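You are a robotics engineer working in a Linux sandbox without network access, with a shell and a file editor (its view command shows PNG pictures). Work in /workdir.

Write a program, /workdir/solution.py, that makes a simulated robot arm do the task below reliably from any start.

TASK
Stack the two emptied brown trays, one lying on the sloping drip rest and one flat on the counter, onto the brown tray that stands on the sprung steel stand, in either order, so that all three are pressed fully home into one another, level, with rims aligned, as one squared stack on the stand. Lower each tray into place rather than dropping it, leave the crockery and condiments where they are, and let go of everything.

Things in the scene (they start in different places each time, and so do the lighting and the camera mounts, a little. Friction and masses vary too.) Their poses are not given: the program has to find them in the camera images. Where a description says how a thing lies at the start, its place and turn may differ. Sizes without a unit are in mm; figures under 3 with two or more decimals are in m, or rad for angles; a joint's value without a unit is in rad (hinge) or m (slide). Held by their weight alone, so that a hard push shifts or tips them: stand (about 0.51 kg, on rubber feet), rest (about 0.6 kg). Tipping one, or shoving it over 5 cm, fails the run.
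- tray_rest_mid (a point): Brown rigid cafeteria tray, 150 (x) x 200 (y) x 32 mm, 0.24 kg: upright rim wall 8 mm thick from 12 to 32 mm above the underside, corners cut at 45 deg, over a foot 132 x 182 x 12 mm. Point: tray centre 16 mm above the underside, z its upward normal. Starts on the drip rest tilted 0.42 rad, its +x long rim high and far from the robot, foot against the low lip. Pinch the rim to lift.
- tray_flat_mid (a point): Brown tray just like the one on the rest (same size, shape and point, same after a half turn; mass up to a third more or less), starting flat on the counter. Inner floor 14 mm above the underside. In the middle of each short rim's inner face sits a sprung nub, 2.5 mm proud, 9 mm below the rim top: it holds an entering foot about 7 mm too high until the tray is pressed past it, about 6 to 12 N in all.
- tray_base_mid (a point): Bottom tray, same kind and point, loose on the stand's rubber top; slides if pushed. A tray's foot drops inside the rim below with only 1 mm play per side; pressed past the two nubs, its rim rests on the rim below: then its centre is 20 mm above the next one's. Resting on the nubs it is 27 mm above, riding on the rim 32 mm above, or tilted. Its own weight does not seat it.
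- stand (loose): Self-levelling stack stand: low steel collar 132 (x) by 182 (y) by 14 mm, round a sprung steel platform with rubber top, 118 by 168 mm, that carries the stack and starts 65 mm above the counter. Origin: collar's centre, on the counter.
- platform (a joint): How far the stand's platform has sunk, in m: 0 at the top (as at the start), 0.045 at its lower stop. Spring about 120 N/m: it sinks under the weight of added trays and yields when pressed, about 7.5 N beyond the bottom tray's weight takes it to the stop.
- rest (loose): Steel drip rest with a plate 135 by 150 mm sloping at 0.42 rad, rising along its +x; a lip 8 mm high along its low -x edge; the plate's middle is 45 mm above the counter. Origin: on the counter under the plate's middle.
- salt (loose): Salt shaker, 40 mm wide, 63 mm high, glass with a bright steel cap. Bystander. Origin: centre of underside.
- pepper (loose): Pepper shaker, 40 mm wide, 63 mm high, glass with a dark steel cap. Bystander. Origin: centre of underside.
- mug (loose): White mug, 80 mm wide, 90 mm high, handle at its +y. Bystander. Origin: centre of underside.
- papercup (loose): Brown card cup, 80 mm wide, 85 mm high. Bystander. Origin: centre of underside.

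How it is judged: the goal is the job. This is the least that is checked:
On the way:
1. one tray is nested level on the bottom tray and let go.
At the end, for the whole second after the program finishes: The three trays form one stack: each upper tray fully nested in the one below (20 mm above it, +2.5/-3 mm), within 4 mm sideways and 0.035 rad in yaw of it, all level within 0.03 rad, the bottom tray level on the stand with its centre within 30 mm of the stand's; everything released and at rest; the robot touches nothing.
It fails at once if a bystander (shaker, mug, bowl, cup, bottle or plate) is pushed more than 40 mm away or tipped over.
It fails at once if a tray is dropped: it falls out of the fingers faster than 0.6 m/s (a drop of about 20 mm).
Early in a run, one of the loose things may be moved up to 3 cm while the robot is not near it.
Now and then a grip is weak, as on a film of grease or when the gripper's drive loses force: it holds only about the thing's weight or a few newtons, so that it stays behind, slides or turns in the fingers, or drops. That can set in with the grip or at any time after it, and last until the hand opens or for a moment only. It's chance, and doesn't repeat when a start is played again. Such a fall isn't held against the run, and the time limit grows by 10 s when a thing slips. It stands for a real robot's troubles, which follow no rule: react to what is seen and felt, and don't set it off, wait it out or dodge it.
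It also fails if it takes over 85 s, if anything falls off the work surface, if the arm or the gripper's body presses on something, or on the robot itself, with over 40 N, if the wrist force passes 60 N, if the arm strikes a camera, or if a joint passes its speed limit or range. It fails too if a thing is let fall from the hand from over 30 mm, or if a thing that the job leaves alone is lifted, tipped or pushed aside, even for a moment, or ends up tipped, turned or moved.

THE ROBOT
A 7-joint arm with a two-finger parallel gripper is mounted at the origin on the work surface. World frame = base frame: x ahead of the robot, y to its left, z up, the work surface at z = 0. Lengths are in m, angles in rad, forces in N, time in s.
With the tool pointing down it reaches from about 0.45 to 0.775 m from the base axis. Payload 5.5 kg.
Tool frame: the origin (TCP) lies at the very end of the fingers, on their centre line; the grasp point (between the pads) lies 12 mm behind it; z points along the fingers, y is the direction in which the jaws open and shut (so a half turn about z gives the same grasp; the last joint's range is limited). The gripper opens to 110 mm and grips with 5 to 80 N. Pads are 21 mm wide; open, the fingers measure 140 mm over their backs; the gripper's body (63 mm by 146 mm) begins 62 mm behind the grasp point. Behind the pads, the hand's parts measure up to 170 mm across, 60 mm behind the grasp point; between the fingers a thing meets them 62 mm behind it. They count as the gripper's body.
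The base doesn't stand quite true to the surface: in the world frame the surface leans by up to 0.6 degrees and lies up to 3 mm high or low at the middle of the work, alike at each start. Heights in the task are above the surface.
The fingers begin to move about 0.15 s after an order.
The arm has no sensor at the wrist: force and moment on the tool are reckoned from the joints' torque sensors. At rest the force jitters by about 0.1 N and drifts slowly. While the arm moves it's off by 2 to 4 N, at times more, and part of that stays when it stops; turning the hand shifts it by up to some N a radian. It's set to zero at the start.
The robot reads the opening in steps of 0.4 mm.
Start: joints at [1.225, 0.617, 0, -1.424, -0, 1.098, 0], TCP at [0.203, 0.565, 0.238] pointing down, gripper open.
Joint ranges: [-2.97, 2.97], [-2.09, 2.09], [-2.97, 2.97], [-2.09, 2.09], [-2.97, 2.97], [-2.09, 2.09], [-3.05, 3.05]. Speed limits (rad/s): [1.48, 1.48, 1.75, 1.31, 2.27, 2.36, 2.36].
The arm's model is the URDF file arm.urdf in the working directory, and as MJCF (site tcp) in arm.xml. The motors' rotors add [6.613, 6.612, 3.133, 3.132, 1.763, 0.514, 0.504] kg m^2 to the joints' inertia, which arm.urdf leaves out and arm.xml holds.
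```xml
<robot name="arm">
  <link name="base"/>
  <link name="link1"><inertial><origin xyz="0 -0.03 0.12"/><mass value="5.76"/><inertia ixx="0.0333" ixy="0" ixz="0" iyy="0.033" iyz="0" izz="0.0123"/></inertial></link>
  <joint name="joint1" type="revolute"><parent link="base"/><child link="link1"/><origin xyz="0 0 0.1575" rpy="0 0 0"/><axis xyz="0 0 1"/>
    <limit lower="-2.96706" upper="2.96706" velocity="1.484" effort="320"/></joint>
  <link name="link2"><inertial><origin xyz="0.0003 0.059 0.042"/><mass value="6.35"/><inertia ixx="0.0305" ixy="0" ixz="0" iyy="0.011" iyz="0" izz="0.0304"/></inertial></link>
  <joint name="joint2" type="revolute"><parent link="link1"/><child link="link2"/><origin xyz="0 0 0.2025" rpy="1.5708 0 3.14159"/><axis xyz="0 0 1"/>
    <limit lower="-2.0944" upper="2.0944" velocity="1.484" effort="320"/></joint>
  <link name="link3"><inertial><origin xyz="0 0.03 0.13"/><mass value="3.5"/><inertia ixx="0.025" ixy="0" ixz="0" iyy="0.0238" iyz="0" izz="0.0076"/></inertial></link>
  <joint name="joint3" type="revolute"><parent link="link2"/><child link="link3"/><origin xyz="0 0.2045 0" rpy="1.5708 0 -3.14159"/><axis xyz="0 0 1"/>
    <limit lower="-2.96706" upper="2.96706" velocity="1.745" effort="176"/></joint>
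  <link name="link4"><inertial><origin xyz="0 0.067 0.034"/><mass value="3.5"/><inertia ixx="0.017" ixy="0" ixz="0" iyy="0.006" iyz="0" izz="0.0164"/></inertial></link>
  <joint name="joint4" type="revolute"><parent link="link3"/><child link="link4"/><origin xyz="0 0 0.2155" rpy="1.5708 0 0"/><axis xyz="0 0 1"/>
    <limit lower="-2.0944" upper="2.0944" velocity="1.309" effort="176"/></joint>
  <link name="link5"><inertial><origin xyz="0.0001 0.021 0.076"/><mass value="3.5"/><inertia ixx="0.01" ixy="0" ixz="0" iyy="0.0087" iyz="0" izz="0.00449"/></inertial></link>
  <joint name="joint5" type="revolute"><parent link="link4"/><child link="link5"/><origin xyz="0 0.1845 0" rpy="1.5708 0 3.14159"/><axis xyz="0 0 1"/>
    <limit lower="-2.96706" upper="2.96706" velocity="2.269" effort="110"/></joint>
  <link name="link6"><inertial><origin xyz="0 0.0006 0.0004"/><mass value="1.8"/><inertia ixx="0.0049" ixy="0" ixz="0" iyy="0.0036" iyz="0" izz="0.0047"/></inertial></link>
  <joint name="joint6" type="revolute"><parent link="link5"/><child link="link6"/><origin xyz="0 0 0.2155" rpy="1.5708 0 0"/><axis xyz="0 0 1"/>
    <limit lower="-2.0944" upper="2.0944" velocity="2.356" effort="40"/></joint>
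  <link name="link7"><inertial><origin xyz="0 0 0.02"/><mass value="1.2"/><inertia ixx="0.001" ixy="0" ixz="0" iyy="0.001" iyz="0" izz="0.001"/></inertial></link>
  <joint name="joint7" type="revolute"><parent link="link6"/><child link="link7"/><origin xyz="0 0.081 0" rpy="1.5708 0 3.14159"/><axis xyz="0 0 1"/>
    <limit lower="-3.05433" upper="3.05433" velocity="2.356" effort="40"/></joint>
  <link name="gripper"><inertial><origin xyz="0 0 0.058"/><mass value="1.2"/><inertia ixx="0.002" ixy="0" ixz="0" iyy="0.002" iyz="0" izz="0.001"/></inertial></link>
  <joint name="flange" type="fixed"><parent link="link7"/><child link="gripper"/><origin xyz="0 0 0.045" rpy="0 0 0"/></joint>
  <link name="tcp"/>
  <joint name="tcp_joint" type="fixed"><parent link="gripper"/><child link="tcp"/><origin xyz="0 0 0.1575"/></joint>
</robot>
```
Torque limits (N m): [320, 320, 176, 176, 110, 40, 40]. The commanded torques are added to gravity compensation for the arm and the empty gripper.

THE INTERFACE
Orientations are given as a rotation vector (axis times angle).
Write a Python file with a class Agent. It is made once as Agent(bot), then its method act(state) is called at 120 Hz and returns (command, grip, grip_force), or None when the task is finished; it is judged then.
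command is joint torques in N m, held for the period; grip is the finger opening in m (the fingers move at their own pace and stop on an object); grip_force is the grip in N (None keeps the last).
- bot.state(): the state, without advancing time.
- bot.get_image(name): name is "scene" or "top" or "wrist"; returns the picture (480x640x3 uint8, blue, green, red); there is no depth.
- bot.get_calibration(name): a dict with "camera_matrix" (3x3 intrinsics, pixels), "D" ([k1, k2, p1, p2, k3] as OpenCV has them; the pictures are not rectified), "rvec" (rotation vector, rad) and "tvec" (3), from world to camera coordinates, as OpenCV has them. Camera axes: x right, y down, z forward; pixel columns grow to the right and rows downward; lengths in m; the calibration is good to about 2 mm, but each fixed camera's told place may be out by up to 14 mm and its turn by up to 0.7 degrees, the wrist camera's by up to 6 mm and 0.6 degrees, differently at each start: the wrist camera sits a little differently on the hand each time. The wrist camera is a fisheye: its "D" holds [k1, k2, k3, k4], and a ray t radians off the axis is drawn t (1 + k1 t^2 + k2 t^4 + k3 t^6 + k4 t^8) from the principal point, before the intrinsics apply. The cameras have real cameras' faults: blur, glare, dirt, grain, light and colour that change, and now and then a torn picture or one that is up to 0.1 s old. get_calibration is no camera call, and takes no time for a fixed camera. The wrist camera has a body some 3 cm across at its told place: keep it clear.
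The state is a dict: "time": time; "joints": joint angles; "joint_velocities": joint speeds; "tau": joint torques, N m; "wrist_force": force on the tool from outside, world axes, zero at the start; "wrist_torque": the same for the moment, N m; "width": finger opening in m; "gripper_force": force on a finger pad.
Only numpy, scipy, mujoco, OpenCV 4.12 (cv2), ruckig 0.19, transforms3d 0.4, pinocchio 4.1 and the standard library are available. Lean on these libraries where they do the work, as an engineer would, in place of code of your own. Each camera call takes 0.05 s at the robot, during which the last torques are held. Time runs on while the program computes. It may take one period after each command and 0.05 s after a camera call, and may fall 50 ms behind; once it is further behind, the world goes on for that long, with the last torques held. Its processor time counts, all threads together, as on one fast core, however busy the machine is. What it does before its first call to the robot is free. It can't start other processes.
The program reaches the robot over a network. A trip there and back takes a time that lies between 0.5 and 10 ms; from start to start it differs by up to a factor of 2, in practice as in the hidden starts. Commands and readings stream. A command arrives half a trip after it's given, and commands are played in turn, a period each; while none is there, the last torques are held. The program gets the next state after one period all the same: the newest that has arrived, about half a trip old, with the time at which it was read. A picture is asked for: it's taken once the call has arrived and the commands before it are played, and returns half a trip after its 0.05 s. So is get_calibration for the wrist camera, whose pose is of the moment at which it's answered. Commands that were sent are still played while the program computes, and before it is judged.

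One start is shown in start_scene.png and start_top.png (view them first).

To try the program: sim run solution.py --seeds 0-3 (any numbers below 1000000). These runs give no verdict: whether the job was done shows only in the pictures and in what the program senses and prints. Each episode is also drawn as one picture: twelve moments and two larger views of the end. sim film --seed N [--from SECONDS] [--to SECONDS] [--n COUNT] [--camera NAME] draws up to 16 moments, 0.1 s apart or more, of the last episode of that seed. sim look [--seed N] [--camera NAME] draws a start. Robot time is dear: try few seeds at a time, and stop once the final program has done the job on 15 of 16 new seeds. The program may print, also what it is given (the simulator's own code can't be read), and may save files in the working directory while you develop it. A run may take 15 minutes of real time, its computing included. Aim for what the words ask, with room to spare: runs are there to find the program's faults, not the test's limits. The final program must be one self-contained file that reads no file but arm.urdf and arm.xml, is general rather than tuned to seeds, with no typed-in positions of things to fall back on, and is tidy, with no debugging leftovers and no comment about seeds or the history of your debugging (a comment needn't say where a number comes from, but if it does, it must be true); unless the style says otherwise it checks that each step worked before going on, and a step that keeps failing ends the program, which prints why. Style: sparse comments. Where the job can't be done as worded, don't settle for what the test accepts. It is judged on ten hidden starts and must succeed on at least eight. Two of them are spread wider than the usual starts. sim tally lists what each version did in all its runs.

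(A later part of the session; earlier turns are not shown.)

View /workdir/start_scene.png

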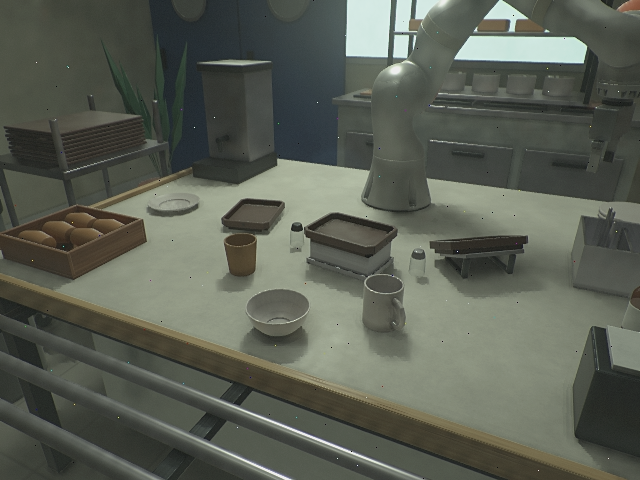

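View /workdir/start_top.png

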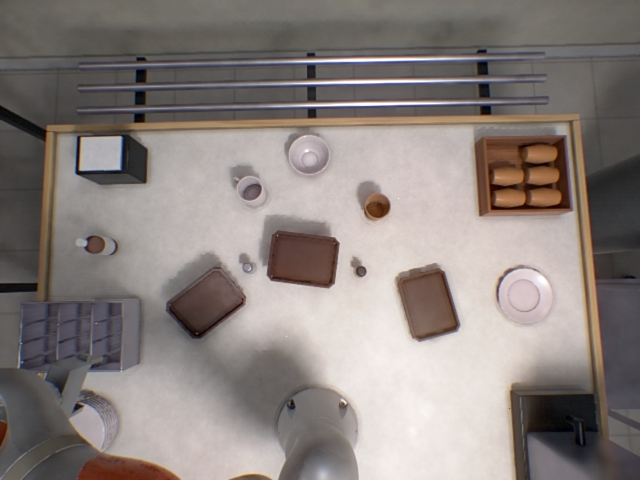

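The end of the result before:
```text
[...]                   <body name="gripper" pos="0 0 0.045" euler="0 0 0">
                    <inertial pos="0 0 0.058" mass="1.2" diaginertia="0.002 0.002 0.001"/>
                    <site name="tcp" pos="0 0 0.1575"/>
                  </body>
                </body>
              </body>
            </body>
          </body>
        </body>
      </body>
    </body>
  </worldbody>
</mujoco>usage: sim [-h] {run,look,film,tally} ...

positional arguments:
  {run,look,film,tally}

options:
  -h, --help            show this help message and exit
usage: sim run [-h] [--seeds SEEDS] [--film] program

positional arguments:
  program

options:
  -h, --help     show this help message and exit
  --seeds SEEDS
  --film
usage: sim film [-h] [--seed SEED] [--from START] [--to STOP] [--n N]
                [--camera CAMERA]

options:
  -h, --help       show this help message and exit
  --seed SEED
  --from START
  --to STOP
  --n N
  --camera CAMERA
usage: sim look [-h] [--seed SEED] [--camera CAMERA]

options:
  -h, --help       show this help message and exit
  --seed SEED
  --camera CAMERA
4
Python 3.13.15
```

```bash
cd /workdir; for s in 1 2 3 4 5 6; do sim look --seed $s --camera top; done; sim look --seed 1 --camera wrist; sim look --seed 2; ls pics
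```

```text
picture: /workdir/pics/look_1.png
picture: /workdir/pics/look_2.png
picture: /workdir/pics/look_3.png
picture: /workdir/pics/look_4.png
picture: /workdir/pics/look_5.png
picture: /workdir/pics/look_6.png
picture: /workdir/pics/look_7.png
picture: /workdir/pics/look_8.png
look_1.png
look_2.png
look_3.png
look_4.png
look_5.png
look_6.png
look_7.png
look_8.png
```

```bash
cd /workdir; python3 -c "
import cv2,numpy as np
I=[cv2.imread(f'pics/look_{i}.png') for i in range(1,9)]
print([i.shape for i in I])
cv2.imwrite('m.png',np.vstack([np.hstack(I[0:3]),np.hstack(I[3:6])]))"
```

View /workdir/m.png

View /workdir/pics/look_7.png

View /workdir/pics/look_8.png

```text
[(480, 640, 3), (480, 640, 3), (480, 640, 3), (480, 640, 3), (480, 640, 3), (480, 640, 3), (480, 640, 3), (480, 640, 3)]
```

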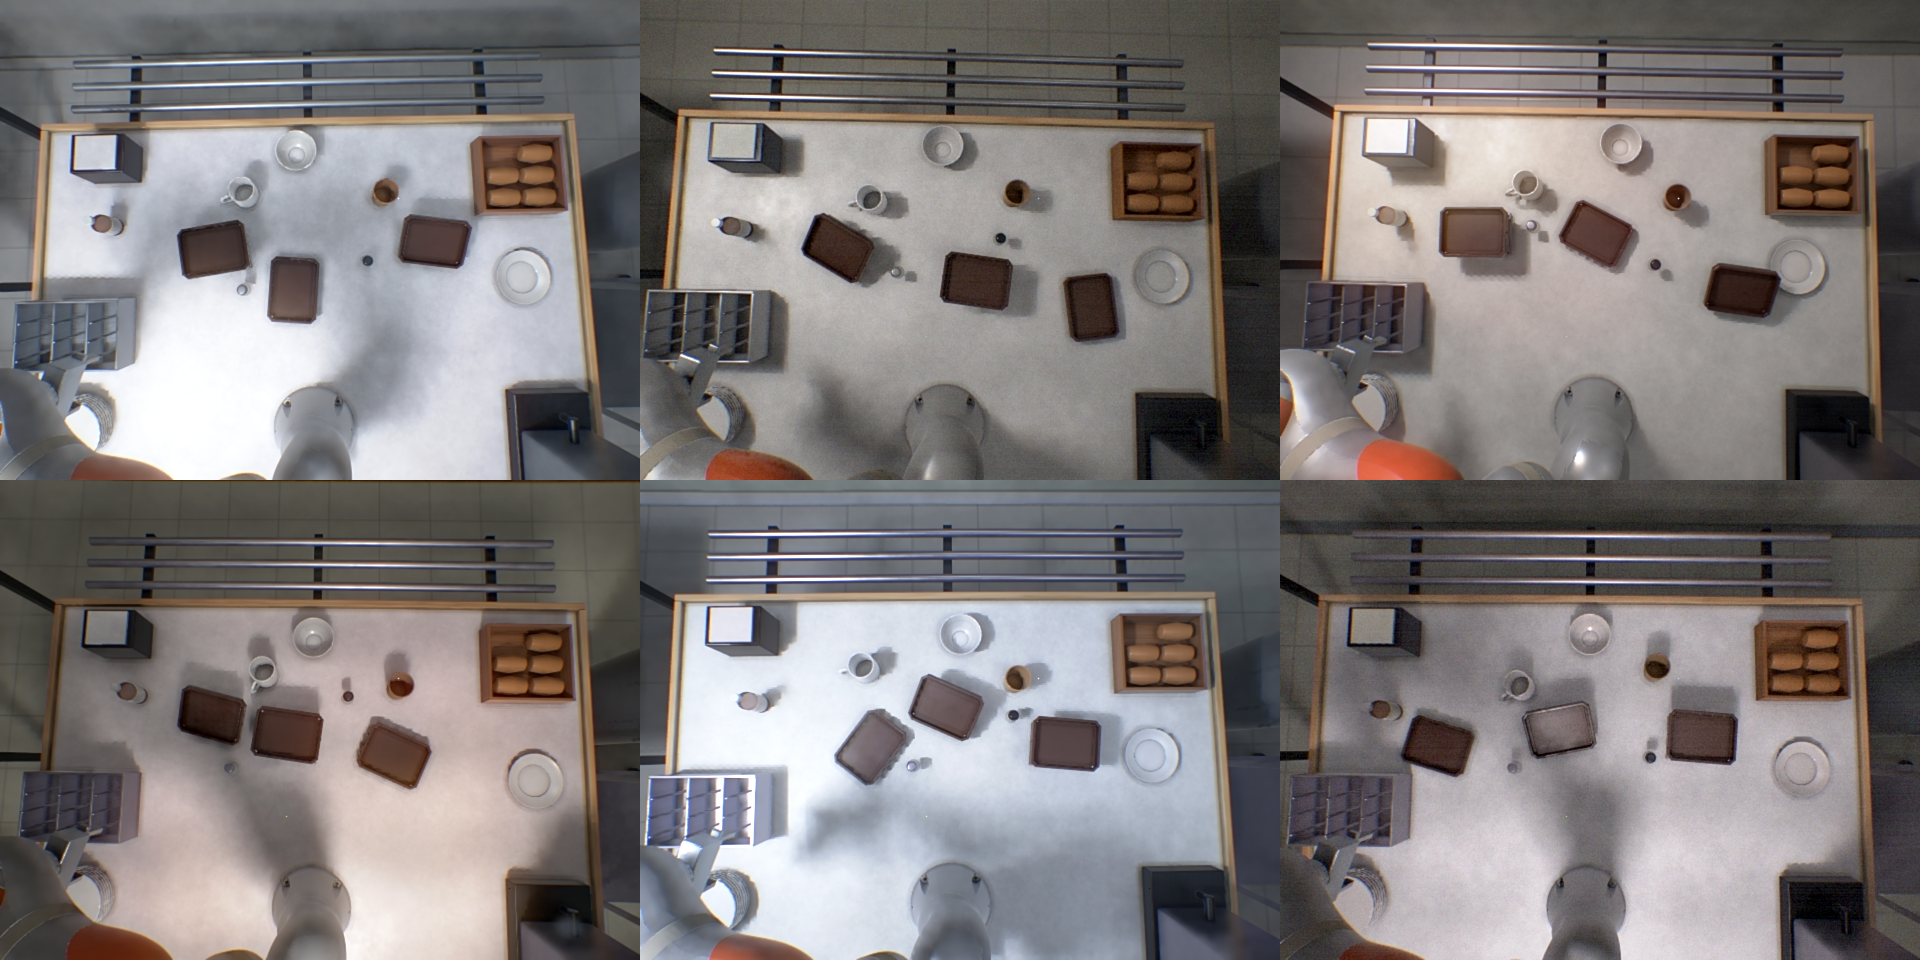

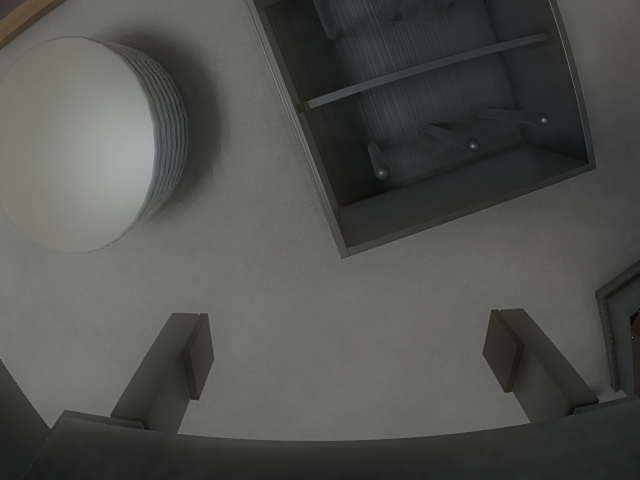

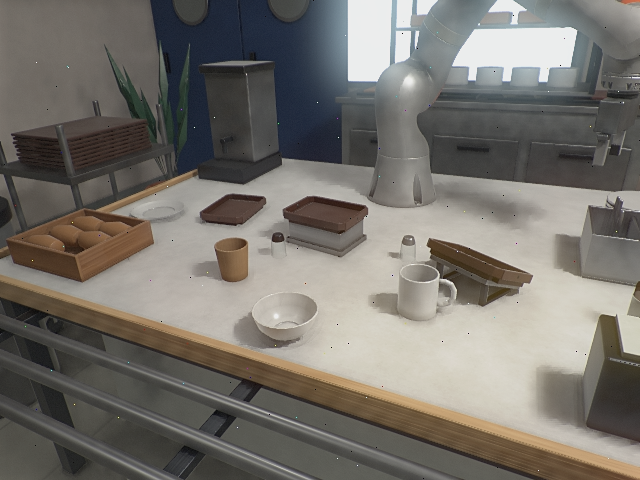

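```bash
mkdir -p /workdir/dev /workdir/d; cd /workdir; cat > dev/probe.py <<'E'
import numpy as np, mujoco, cv2, pickle, time
from scipy.spatial.transform import Rotation as Ro
DT=1/120
class Agent:
    def __init__(s,bot):
        s.bot=bot; s.m=mujoco.MjModel.from_xml_path('arm.xml'); s.d=mujoco.MjData(s.m)
        s.g=s.run(); s.qd=None; s.I=np.zeros(7); s.log=[]; s.ims=[]
    def fk(s,q):
        s.d.qpos[:]=q; mujoco.mj_kinematics(s.m,s.d); mujoco.mj_comPos(s.m,s.d)
        J=np.zeros((6,7)); mujoco.mj_jacSite(s.m,s.d,J[:3],J[3:],0)
        return s.d.site_xpos[0].copy(), s.d.site_xmat[0].reshape(3,3).copy(), J
    def ik(s,p,R,q):
        q=q.copy()
        for i in range(40):
            a,b,J=s.fk(q); e=np.r_[p-a,cv2.Rodrigues(R@b.T)[0].ravel()]; J[:,2]=0
            q+=np.clip(J.T@np.linalg.solve(J@J.T+1e-5*np.eye(6),e),-.3,.3)
        return q
    def move(s,q1,T):
        q0=s.qd.copy(); n=int(T/DT)
        for i in range(1,n+1):
            u=i/n; D=q1-q0
            s.qd=q0+D*(10*u**3-15*u**4+6*u**5); s.vd=D*30*u*u*(1-u)**2/T; s.ad=D*(60*u-180*u*u+120*u**3)/T/T
            yield
    def snap(s,n):
        im=s.bot.get_image(n); c=s.bot.get_calibration(n); s.ims.append((n,im,c,np.array(s.st['joints']),np.array(s.bot.state()['joints']),s.st['time']))
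    def run(s):
        for n in ('top','scene','wrist'):
            s.snap(n); yield
        for a,yaw,z in ((.6,0,.25),(.3,.7,.22),(0,1.4,.22),(0,0,.18),(0,-1.4,.22),(-.3,-.5,.22),(-.6,0,.2)):
            R=Ro.from_euler('z',a+yaw-1.225).as_matrix()@s.R0
            yield from s.move(s.ik(np.array([.58*np.cos(a),.58*np.sin(a),z]),R,s.qd),1.4)
            for i in range(40): yield
            s.snap('wrist'); yield
        pickle.dump((s.ims,s.log),open('d/probe_%d.pkl'%(time.time()*1000%1e8),'wb'))
    def act(s,st):
        s.st=st; q=np.array(st['joints']); v=np.array(st['joint_velocities'])
        if s.qd is None: s.qd=q.copy(); s.vd=np.zeros(7); s.ad=np.zeros(7); s.R0=s.fk(q)[1]
        try: next(s.g)
        except StopIteration: return None
        s.d.qpos[:]=q; s.d.qvel[:]=0; mujoco.mj_forward(s.m,s.d); g=s.d.qfrc_bias.copy()
        s.d.qvel[:]=s.vd; mujoco.mj_forward(s.m,s.d); c=s.d.qfrc_bias-g
        w=22; e=s.qd-q; s.I+=e*DT
        a=s.ad+w*w*e+1.5*w*(s.vd-v)+w*w*4*s.I; t=np.zeros(7); mujoco.mj_mulM(s.m,s.d,t,a)
        s.log.append(np.r_[st['time'],q,s.qd,v,s.vd,t+c,st['tau'],st['wrist_force'],st['wrist_torque'],s.ad])
        return t+c,0.11 if st['time']<5 else 0.03,40
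E
sim run dev/probe.py --seeds 1-2; ls d
```

```text
seed 1: ran (14.05 s)
  peaks (forces smoothed over 0.04 s; joint_speed as a share of its limit): {'wrist_N': 2.61, 'joint_speed': 0.79}
seed 2: ran (14.05 s)
  peaks (forces smoothed over 0.04 s; joint_speed as a share of its limit): {'wrist_N': 2.64, 'joint_speed': 0.79}
seed 1 drawn, picture: /workdir/pics/film_2_1.png
seed 2 drawn, picture: /workdir/pics/film_2_2.png
2 run
probe_88285517.pkl
probe_88286291.pkl
```

```bash
cd /workdir; cat > dev/a.py <<'E'
import pickle,glob,sys,numpy as np,cv2
sys.path.insert(0,'dev'); from probe import Agent
np.set_printoptions(precision=4,suppress=True,linewidth=170)
A=Agent(None)
for k,f in enumerate(sorted(glob.glob('d/probe*'))):
    ims,log=pickle.load(open(f,'rb')); L=np.array(log)
    for n,im,c,q,q2,t in ims:
        R=cv2.Rodrigues(np.array(c['rvec']))[0]; p=-R.T@np.array(c['tvec'])
        if t<.3: print(n,t,np.array(c['camera_matrix']).ravel(),c['D'],p)
        if n=='wrist':
            a,b,_=A.fk(q2); print(t,b.T@(p-a),cv2.Rodrigues(b.T@R.T)[0].ravel(),(q2-q)*1e3)
    W=[i[1] for i in ims]
    cv2.imwrite(f'm{k}.png',np.vstack([np.hstack(W[3:6]),np.hstack(W[6:9]),np.hstack([W[9],W[0],W[1]])]))
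    for r in L[200:460:10]: print(round(r[0],2),((r[1:8]-r[8:15])*1e3).round(2),r[29:36].round(1),r[43:46].round(1))
try:
    import matplotlib; print('mpl')
except Exception as e: print(e)
E
python3 dev/a.py
```

View /workdir/m0.png

View /workdir/m1.png

```text
top 0.0 [391.81   0.   319.48   0.   391.29 238.18   0.     0.     1.  ] [-0.0513  0.063  -0.0003  0.0013 -0.0217] [ 0.4601 -0.0148  1.2489]
scene 0.0583 [461.82   0.   319.5    0.   461.82 239.5    0.     0.     1.  ] [-0.  0.  0.  0.  0.] [1.4947 0.4168 0.5422]
wrist 0.1167 [419.3   0.  319.5   0.  419.  239.5   0.    0.    1. ] [-0.012  0.     0.     0.   ] [0.216  0.6477 0.3737]
0.1167 [-0.0828  0.0165 -0.1365] [-0.2599  0.2615 -1.5545] [-0.0948 -0.0835 -0.1043  0.0786 -0.0869  0.0332 -0.0361]
1.9167 [-0.0828  0.0165 -0.1365] [-0.26    0.2616 -1.5545] [ 0.0998 -0.0156 -0.0339 -0.0153  0.0403  0.0238  0.085 ]
3.7083 [-0.0828  0.0165 -0.1365] [-0.2599  0.2615 -1.5545] [ 0.1185  0.0537  0.0164  0.0253 -0.0401 -0.0267 -0.0451]
5.5083 [-0.0828  0.0165 -0.1365] [-0.26    0.2615 -1.5545] [-0.0254 -0.0063  0.0442 -0.0337  0.0081  0.0635 -0.0244]
7.3 [-0.0828  0.0165 -0.1365] [-0.2599  0.2615 -1.5545] [ 0.008   0.0352  0.0066 -0.0652  0.039  -0.0542 -0.0677]
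9.0917 [-0.0828  0.0165 -0.1365] [-0.26    0.2616 -1.5545] [-0.042  -0.051  -0.0613  0.0196  0.0561 -0.0541 -0.1259]
10.8917 [-0.0828  0.0165 -0.1365] [-0.2599  0.2615 -1.5546] [-0.1169 -0.0535  0.1264 -0.0695 -0.0521  0.0007  0.1033]
12.6833 [-0.0828  0.0165 -0.1365] [-0.2599  0.2615 -1.5545] [ 0.0288  0.1177 -0.0638  0.0882 -0.1321  0.0367  0.0287]
1.82 [-0.13  0.01 -0.01  0.03 -0.01 -0.05 -0.01] [ 0.1 -0.2  0.1 -0.3  0.   0.   0. ] [-1.3 -1.6 -0.5]
1.91 [-0.1  -0.02  0.04  0.05 -0.02 -0.03 -0.01] [ 0.2  0.  -0.  -0.1  0.   0.   0. ] [-1.3 -1.3 -0.2]
2.04 [ 0.03  0.   -0.01 -0.01  0.04  0.03  0.14] [-4.4  0.3 -0.9 -0.1 -0.1 -0.  -0.5] [-1.2 -1.3 -0.4]
2.12 [-0.   -0.03 -0.04  0.01  0.01  0.    0.12] [-6.8  1.5 -1.  -0.6 -0.2 -0.1 -0.9] [-1.6 -0.   0.1]
2.21 [ 0.02 -0.01  0.01  0.    0.01  0.    0.13] [-8.4  1.2 -1.3 -0.6 -0.1 -0.1 -1.2] [-1.7  1.4  0.1]
2.29 [ 0.04  0.02 -0.04  0.03  0.01 -0.01  0.23] [-8.8  1.2 -1.2 -0.4 -0.2 -0.1 -1.2] [-1.7  0.4  0.7]
2.38 [ 0.08 -0.02 -0.05 -0.01 -0.02  0.01  0.41] [-8.5  0.9 -1.2 -0.4 -0.1 -0.1 -1.2] [-1.9  0.3  0.5]
2.46 [ 0.09 -0.   -0.02  0.01 -0.03  0.08  0.47] [-7.4  0.8 -1.1 -0.4 -0.1 -0.1 -1.1] [-1.6 -0.5 -1. ]
2.54 [ 0.09 -0.01 -0.11  0.04 -0.02  0.04  0.48] [-5.   0.7 -0.5 -0.4  0.  -0.1 -0.9] [-1.3 -0.5 -0.6]
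2.62 [ 0.11 -0.02 -0.05  0.   -0.03  0.03  0.41] [-3.1 -0.3 -0.3 -0.3 -0.  -0.  -0.5] [ 0.9 -1.2 -0.3]
2.71 [ 0.09  0.01 -0.04  0.02  0.01  0.01  0.37] [-0.2 -0.5  0.3 -0.3  0.1  0.  -0.2] [-0.4 -0.8  0.1]
2.79 [ 0.08 -0.03 -0.03  0.02 -0.01  0.05  0.26] [ 2.1 -0.7  0.7 -0.   0.   0.   0.1] [-0.3 -1.2  0.9]
2.88 [ 0.05  0.03  0.01 -0.03 -0.01 -0.03  0.1 ] [ 3.9 -1.4  0.8  0.2  0.   0.   0.4] [-0.4 -1.  -1. ]
2.96 [-0.    0.02  0.04  0.01 -0.03 -0.04 -0.12] [ 6.2 -0.8  1.4  0.4  0.2  0.1  0.7] [-0.4 -1.2 -0.6]
3.04 [-0.03  0.01  0.03  0.01  0.04 -0.02 -0.23] [ 7.6 -0.8  1.5  0.2  0.2  0.1  0.8] [-0.8 -2.   0.1]
3.12 [-0.04  0.01  0.01 -0.    0.02 -0.01 -0.34] [ 7.7 -1.   1.7  0.4  0.1  0.1  0.9] [-0.4 -1.5 -1.1]
3.21 [-0.07 -0.01  0.05  0.03  0.   -0.04 -0.46] [ 6.  -1.   1.1  0.2  0.2  0.1  0.8] [-0.2 -1.5 -0.2]
3.29 [-0.12  0.    0.08  0.01  0.03 -0.04 -0.46] [ 3.6 -0.5  0.6  0.3  0.1  0.   0.5] [ 0.7 -1.2  0.2]
3.38 [-0.08 -0.02  0.09 -0.04  0.05 -0.02 -0.42] [ 0.2  0.2  0.1  0.1 -0.  -0.  -0. ] [ 0.6 -0.6  0.6]
3.46 [-0.1  -0.01  0.03  0.01  0.03 -0.02 -0.42] [ 0.2 -0.2  0.  -0.1 -0.   0.   0. ] [ 0.9 -0.8  0.6]
3.54 [-0.06  0.03  0.09 -0.    0.   -0.07 -0.33] [ 0.  -0.4 -0.3  0.2  0.   0.   0. ] [ 0.7 -1.   0.8]
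3.62 [-0.03 -0.01  0.01 -0.    0.01 -0.04 -0.21] [-0.  -0.5 -0.1  0.2 -0.   0.   0. ] [ 0.9 -1.1  0.8]
3.71 [-0.06  0.   -0.02 -0.01  0.01 -0.   -0.12] [ 0.2 -0.2  0.   0.1  0.   0.   0. ] [ 0.7 -1.   1. ]
3.85 [ 0.11  0.01 -0.03  0.    0.02 -0.02 -0.05] [-4.9  0.2 -0.9  0.1 -0.1 -0.  -0.6] [0.3 0.3 1.5]
3.93 [ 0.01  0.01  0.01 -0.05 -0.03  0.01  0.06] [-7.2  0.5 -1.4  0.  -0.1 -0.  -0.9] [-0.5  0.8  0.3]
4.02 [-0.06 -0.02 -0.01 -0.03 -0.01  0.03  0.18] [-8.5  0.3 -1.3 -0.1 -0.1  0.  -1.2] [-0.8 -0.1 -1.1]
top 0.0 [391.81   0.   319.48   0.   391.29 238.18   0.     0.     1.  ] [-0.0513  0.063  -0.0003  0.0013 -0.0217] [ 0.4418 -0.0274  1.233 ]
scene 0.0583 [461.82   0.   319.5    0.   461.82 239.5    0.     0.     1.  ] [-0.  0.  0.  0.  0.] [1.4852 0.3816 0.5206]
wrist 0.1167 [419.3   0.  319.5   0.  419.  239.5   0.    0.    1. ] [-0.012  0.     0.     0.   ] [0.2158 0.6476 0.3734]
0.1167 [-0.0828  0.0165 -0.1365] [-0.2599  0.2615 -1.5545] [ 0.1014  0.0601 -0.1374 -0.1479 -0.0926 -0.0627 -0.1251]
1.9167 [-0.0828  0.0165 -0.1365] [-0.2599  0.2615 -1.5545] [ 0.0303 -0.0328 -0.0368 -0.0331 -0.0318 -0.0084  0.0137]
3.7083 [-0.0828  0.0165 -0.1365] [-0.2599  0.2616 -1.5545] [ 0.0809  0.0429 -0.0425 -0.0692  0.0218 -0.0092  0.0049]
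5.5083 [-0.0828  0.0165 -0.1365] [-0.2599  0.2615 -1.5545] [ 0.0422 -0.0349 -0.0093  0.0443 -0.0778 -0.0389  0.0462]
7.3 [-0.0828  0.0164 -0.1365] [-0.2599  0.2615 -1.5545] [ 0.0967  0.0269  0.0193  0.0749  0.0429 -0.0526 -0.115 ]
9.1 [-0.0828  0.0165 -0.1365] [-0.2599  0.2615 -1.5545] [-0.056  -0.0129  0.0197 -0.063  -0.0255  0.0652 -0.1309]
10.8917 [-0.0828  0.0165 -0.1365] [-0.2599  0.2615 -1.5545] [ 0.006  -0.0138 -0.0101  0.0613 -0.0231  0.0117  0.0112]
12.6917 [-0.0828  0.0165 -0.1365] [-0.26    0.2615 -1.5545] [-0.0121  0.0448 -0.0177 -0.0276  0.0483 -0.0058  0.0388]
1.82 [-0.16  0.01  0.02 -0.03  0.03 -0.03  0.02] [ 0.3 -0.4  0.1  0.1  0.   0.  -0. ] [-2.2  0.5  0.4]
1.91 [-0.08 -0.03  0.05  0.02 -0.    0.01 -0.03] [-0.   0.  -0.1 -0.1 -0.  -0.   0. ] [-2.1  0.3  0.4]
2.04 [ 0.01 -0.06  0.01 -0.03 -0.04 -0.03  0.14] [-4.3  0.6 -0.8 -0.3 -0.1 -0.1 -0.5] [-2.8  1.2  0.5]
2.12 [0.03 0.02 0.03 0.04 0.07 0.04 0.12] [-6.6  0.6 -1.  -0.4 -0.1 -0.1 -0.9] [-3.4  0.4  0.1]
2.21 [-0.03  0.01  0.02  0.02  0.04  0.    0.14] [-8.6  1.3 -1.5 -0.5 -0.2 -0.1 -1.1] [-2.2  1.4  0.2]
2.29 [ 0.05  0.   -0.    0.05  0.    0.03  0.26] [-9.1  0.7 -1.7 -0.4 -0.2 -0.1 -1.2] [-2.8  2.7 -0.1]
2.38 [ 0.05  0.02 -0.07  0.02 -0.    0.03  0.39] [-8.5  1.2 -1.1 -0.6 -0.1 -0.1 -1.2] [-2.6  2.5  0.5]
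2.46 [ 0.08  0.01 -0.08  0.03 -0.01  0.04  0.48] [-6.9  1.  -0.9 -0.4 -0.1 -0.1 -1. ] [-3.5  0.2 -0.6]
2.54 [ 0.13  0.02 -0.06 -0.01 -0.02  0.06  0.47] [-5.6  0.5 -0.6 -0.5 -0.1 -0.1 -0.8] [-1.5  1.5  0.6]
2.62 [ 0.06 -0.03 -0.08  0.02 -0.06  0.03  0.46] [-3.  -0.1 -0.1 -0.3 -0.  -0.  -0.5] [-2.2  1.5  0.8]
2.71 [ 0.06 -0.03 -0.05 -0.03 -0.02  0.03  0.38] [-0.  -0.1  0.4 -0.   0.1  0.  -0.2] [-1.1  1.3  0.2]
2.79 [ 0.05 -0.02 -0.04  0.04 -0.   -0.    0.25] [ 2.1 -0.1  0.6 -0.1  0.1  0.   0.1] [-0.9  1.2 -0.6]
2.88 [ 0.02  0.03 -0.01  0.07  0.    0.02  0.1 ] [ 4.3 -1.3  1.   0.2  0.1  0.1  0.4] [-0.3  0.4 -0.2]
2.96 [ 0.01  0.01 -0.03  0.   -0.01  0.02 -0.08] [ 6.4 -1.   1.2  0.4  0.1  0.1  0.7] [ 0.  -0.6  0. ]
3.04 [-0.04  0.05  0.01 -0.02 -0.04 -0.03 -0.23] [ 7.4 -0.7  1.5  0.4  0.2  0.1  0.8] [-0.2  0.4 -0.2]
3.12 [-0.07 -0.01  0.05 -0.03 -0.01 -0.04 -0.36] [ 7.3 -1.2  1.4  0.5  0.1  0.1  0.9] [ 0.4  0.2 -0.4]
3.21 [-0.12 -0.04  0.1  -0.01  0.03 -0.02 -0.37] [ 6.3 -0.2  1.1  0.4  0.1  0.1  0.7] [ 0.5 -0.7  0.3]
3.29 [-0.03 -0.01  0.09  0.02  0.06  0.02 -0.49] [ 3.4 -0.3  0.6  0.3  0.   0.   0.5] [-0.5  0.  -0. ]
3.38 [-0.07  0.03  0.11 -0.04  0.03 -0.05 -0.42] [-0.2 -0.2 -0.   0.2  0.  -0.  -0. ] [-1.4  1.1  0.2]
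3.46 [-0.09 -0.02  0.05 -0.04 -0.   -0.05 -0.42] [ 0.1 -0.1  0.1  0.1  0.  -0.   0. ] [-1.5  0.8  0.6]
3.54 [-0.11  0.01  0.02  0.02 -0.01 -0.02 -0.28] [-0.1 -0.5  0.   0.  -0.   0.  -0. ] [-1.1  1.2  0. ]
3.62 [-0.07 -0.02  0.01  0.01 -0.01 -0.01 -0.21] [ 0.   0.  -0.  -0.1  0.1 -0.  -0. ] [-0.9  1.2 -0.1]
3.71 [-0.04  0.02  0.05 -0.01  0.04 -0.01 -0.15] [-0.  -0.3 -0.2  0.1  0.  -0.   0. ] [-0.9  1.4 -0.5]
3.85 [ 0.01  0.03  0.01 -0.05 -0.02 -0.03 -0.04] [-4.9 -0.1 -0.9 -0.  -0.   0.  -0.6] [-1.   2.1 -0.5]
3.93 [ 0.03 -0.02 -0.03 -0.   -0.03  0.01  0.08] [-7.   0.1 -1.1 -0.1 -0.1 -0.  -0.9] [0.2 2.3 0.6]
4.02 [ 0.01  0.03 -0.01  0.02 -0.02 -0.01  0.21] [-8.6 -0.2 -1.5 -0.1 -0.1  0.  -1.2] [-1.   2.7  0.2]
No module named 'matplotlib'
```

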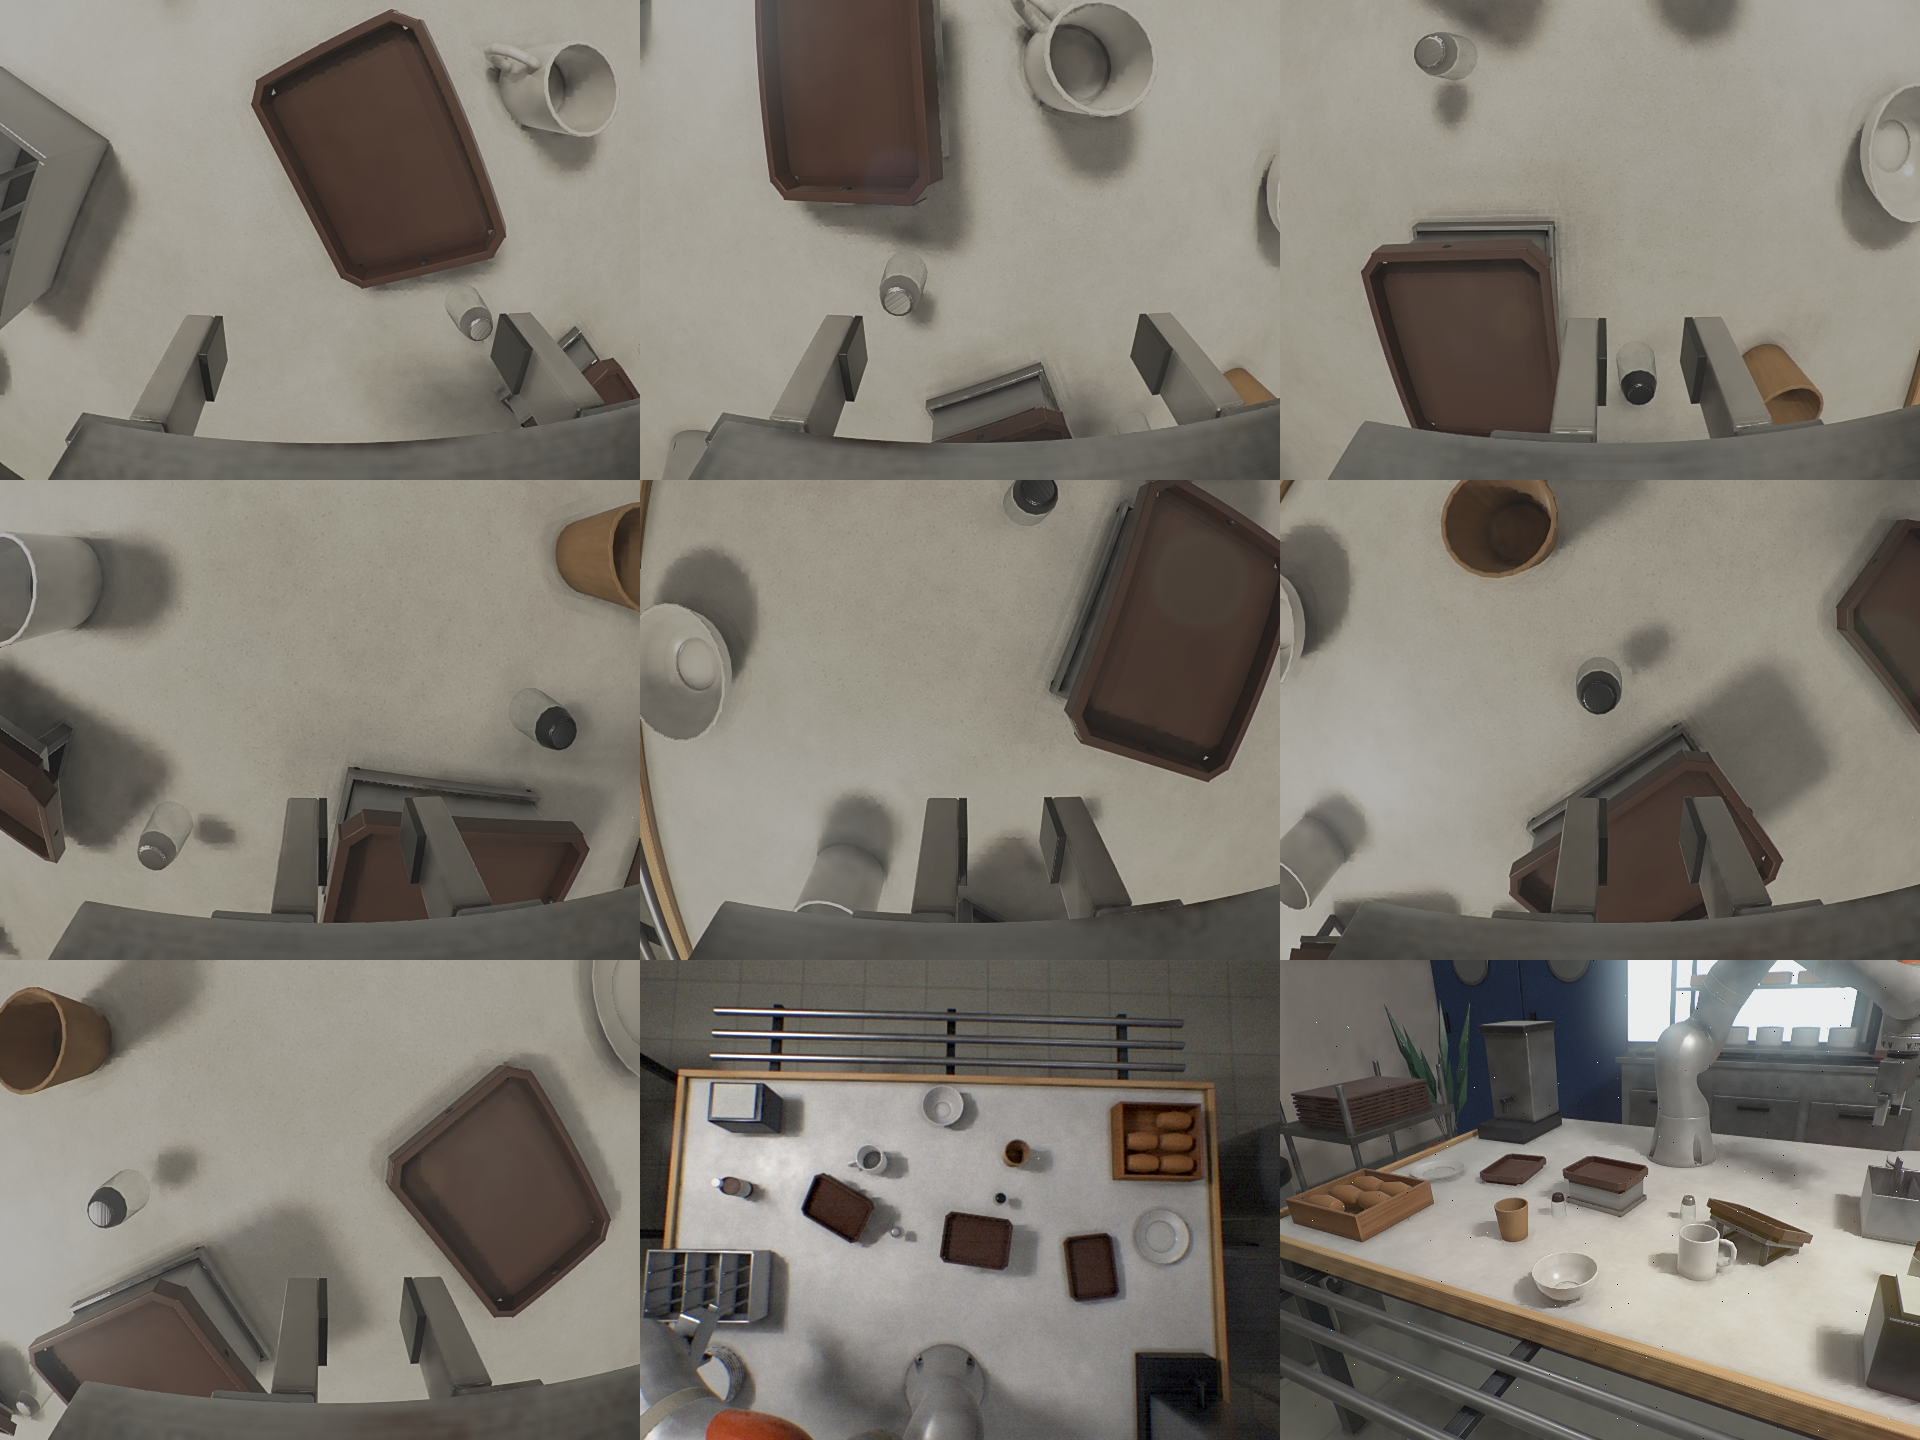

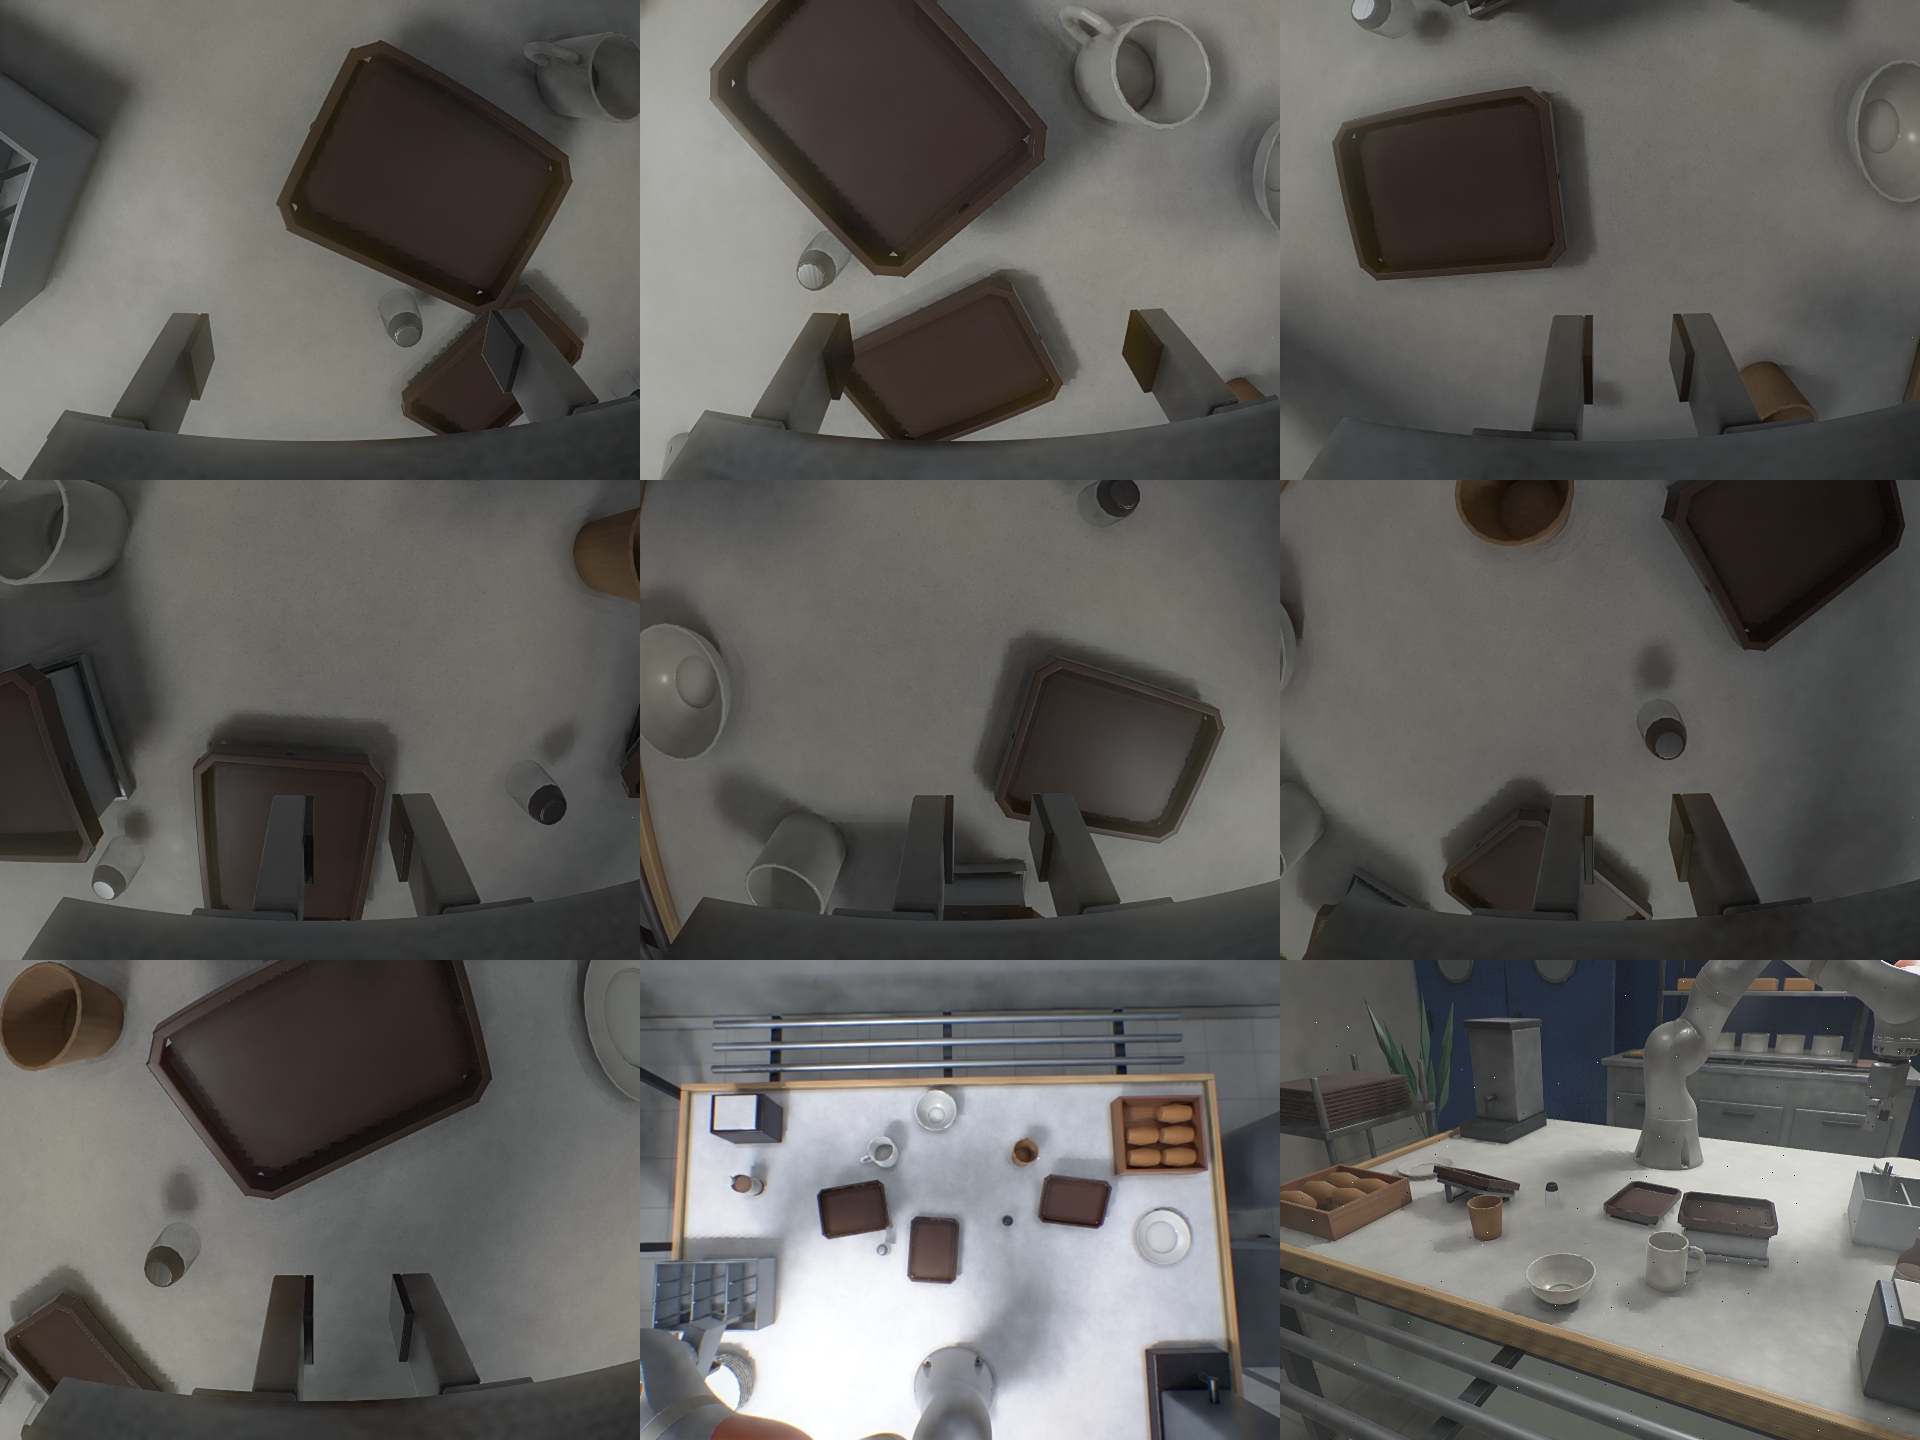

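```bash
cd /workdir; python3 -c "
import cv2,numpy as np
a=cv2.imread('m0.png');b=cv2.imread('m1.png')
f=lambda x:cv2.resize((255*(x/255.)**.6).astype('u1'),None,fx=3,fy=3,interpolation=cv2.INTER_CUBIC)
cv2.imwrite('m.png',np.vstack([np.hstack([f(a[0:300,230:530]),f(b[20:320,270:570])]),np.hstack([f(a[200:450,1330:1630]),f(b[960:1210,130:430])])]))"
```

View /workdir/m.png

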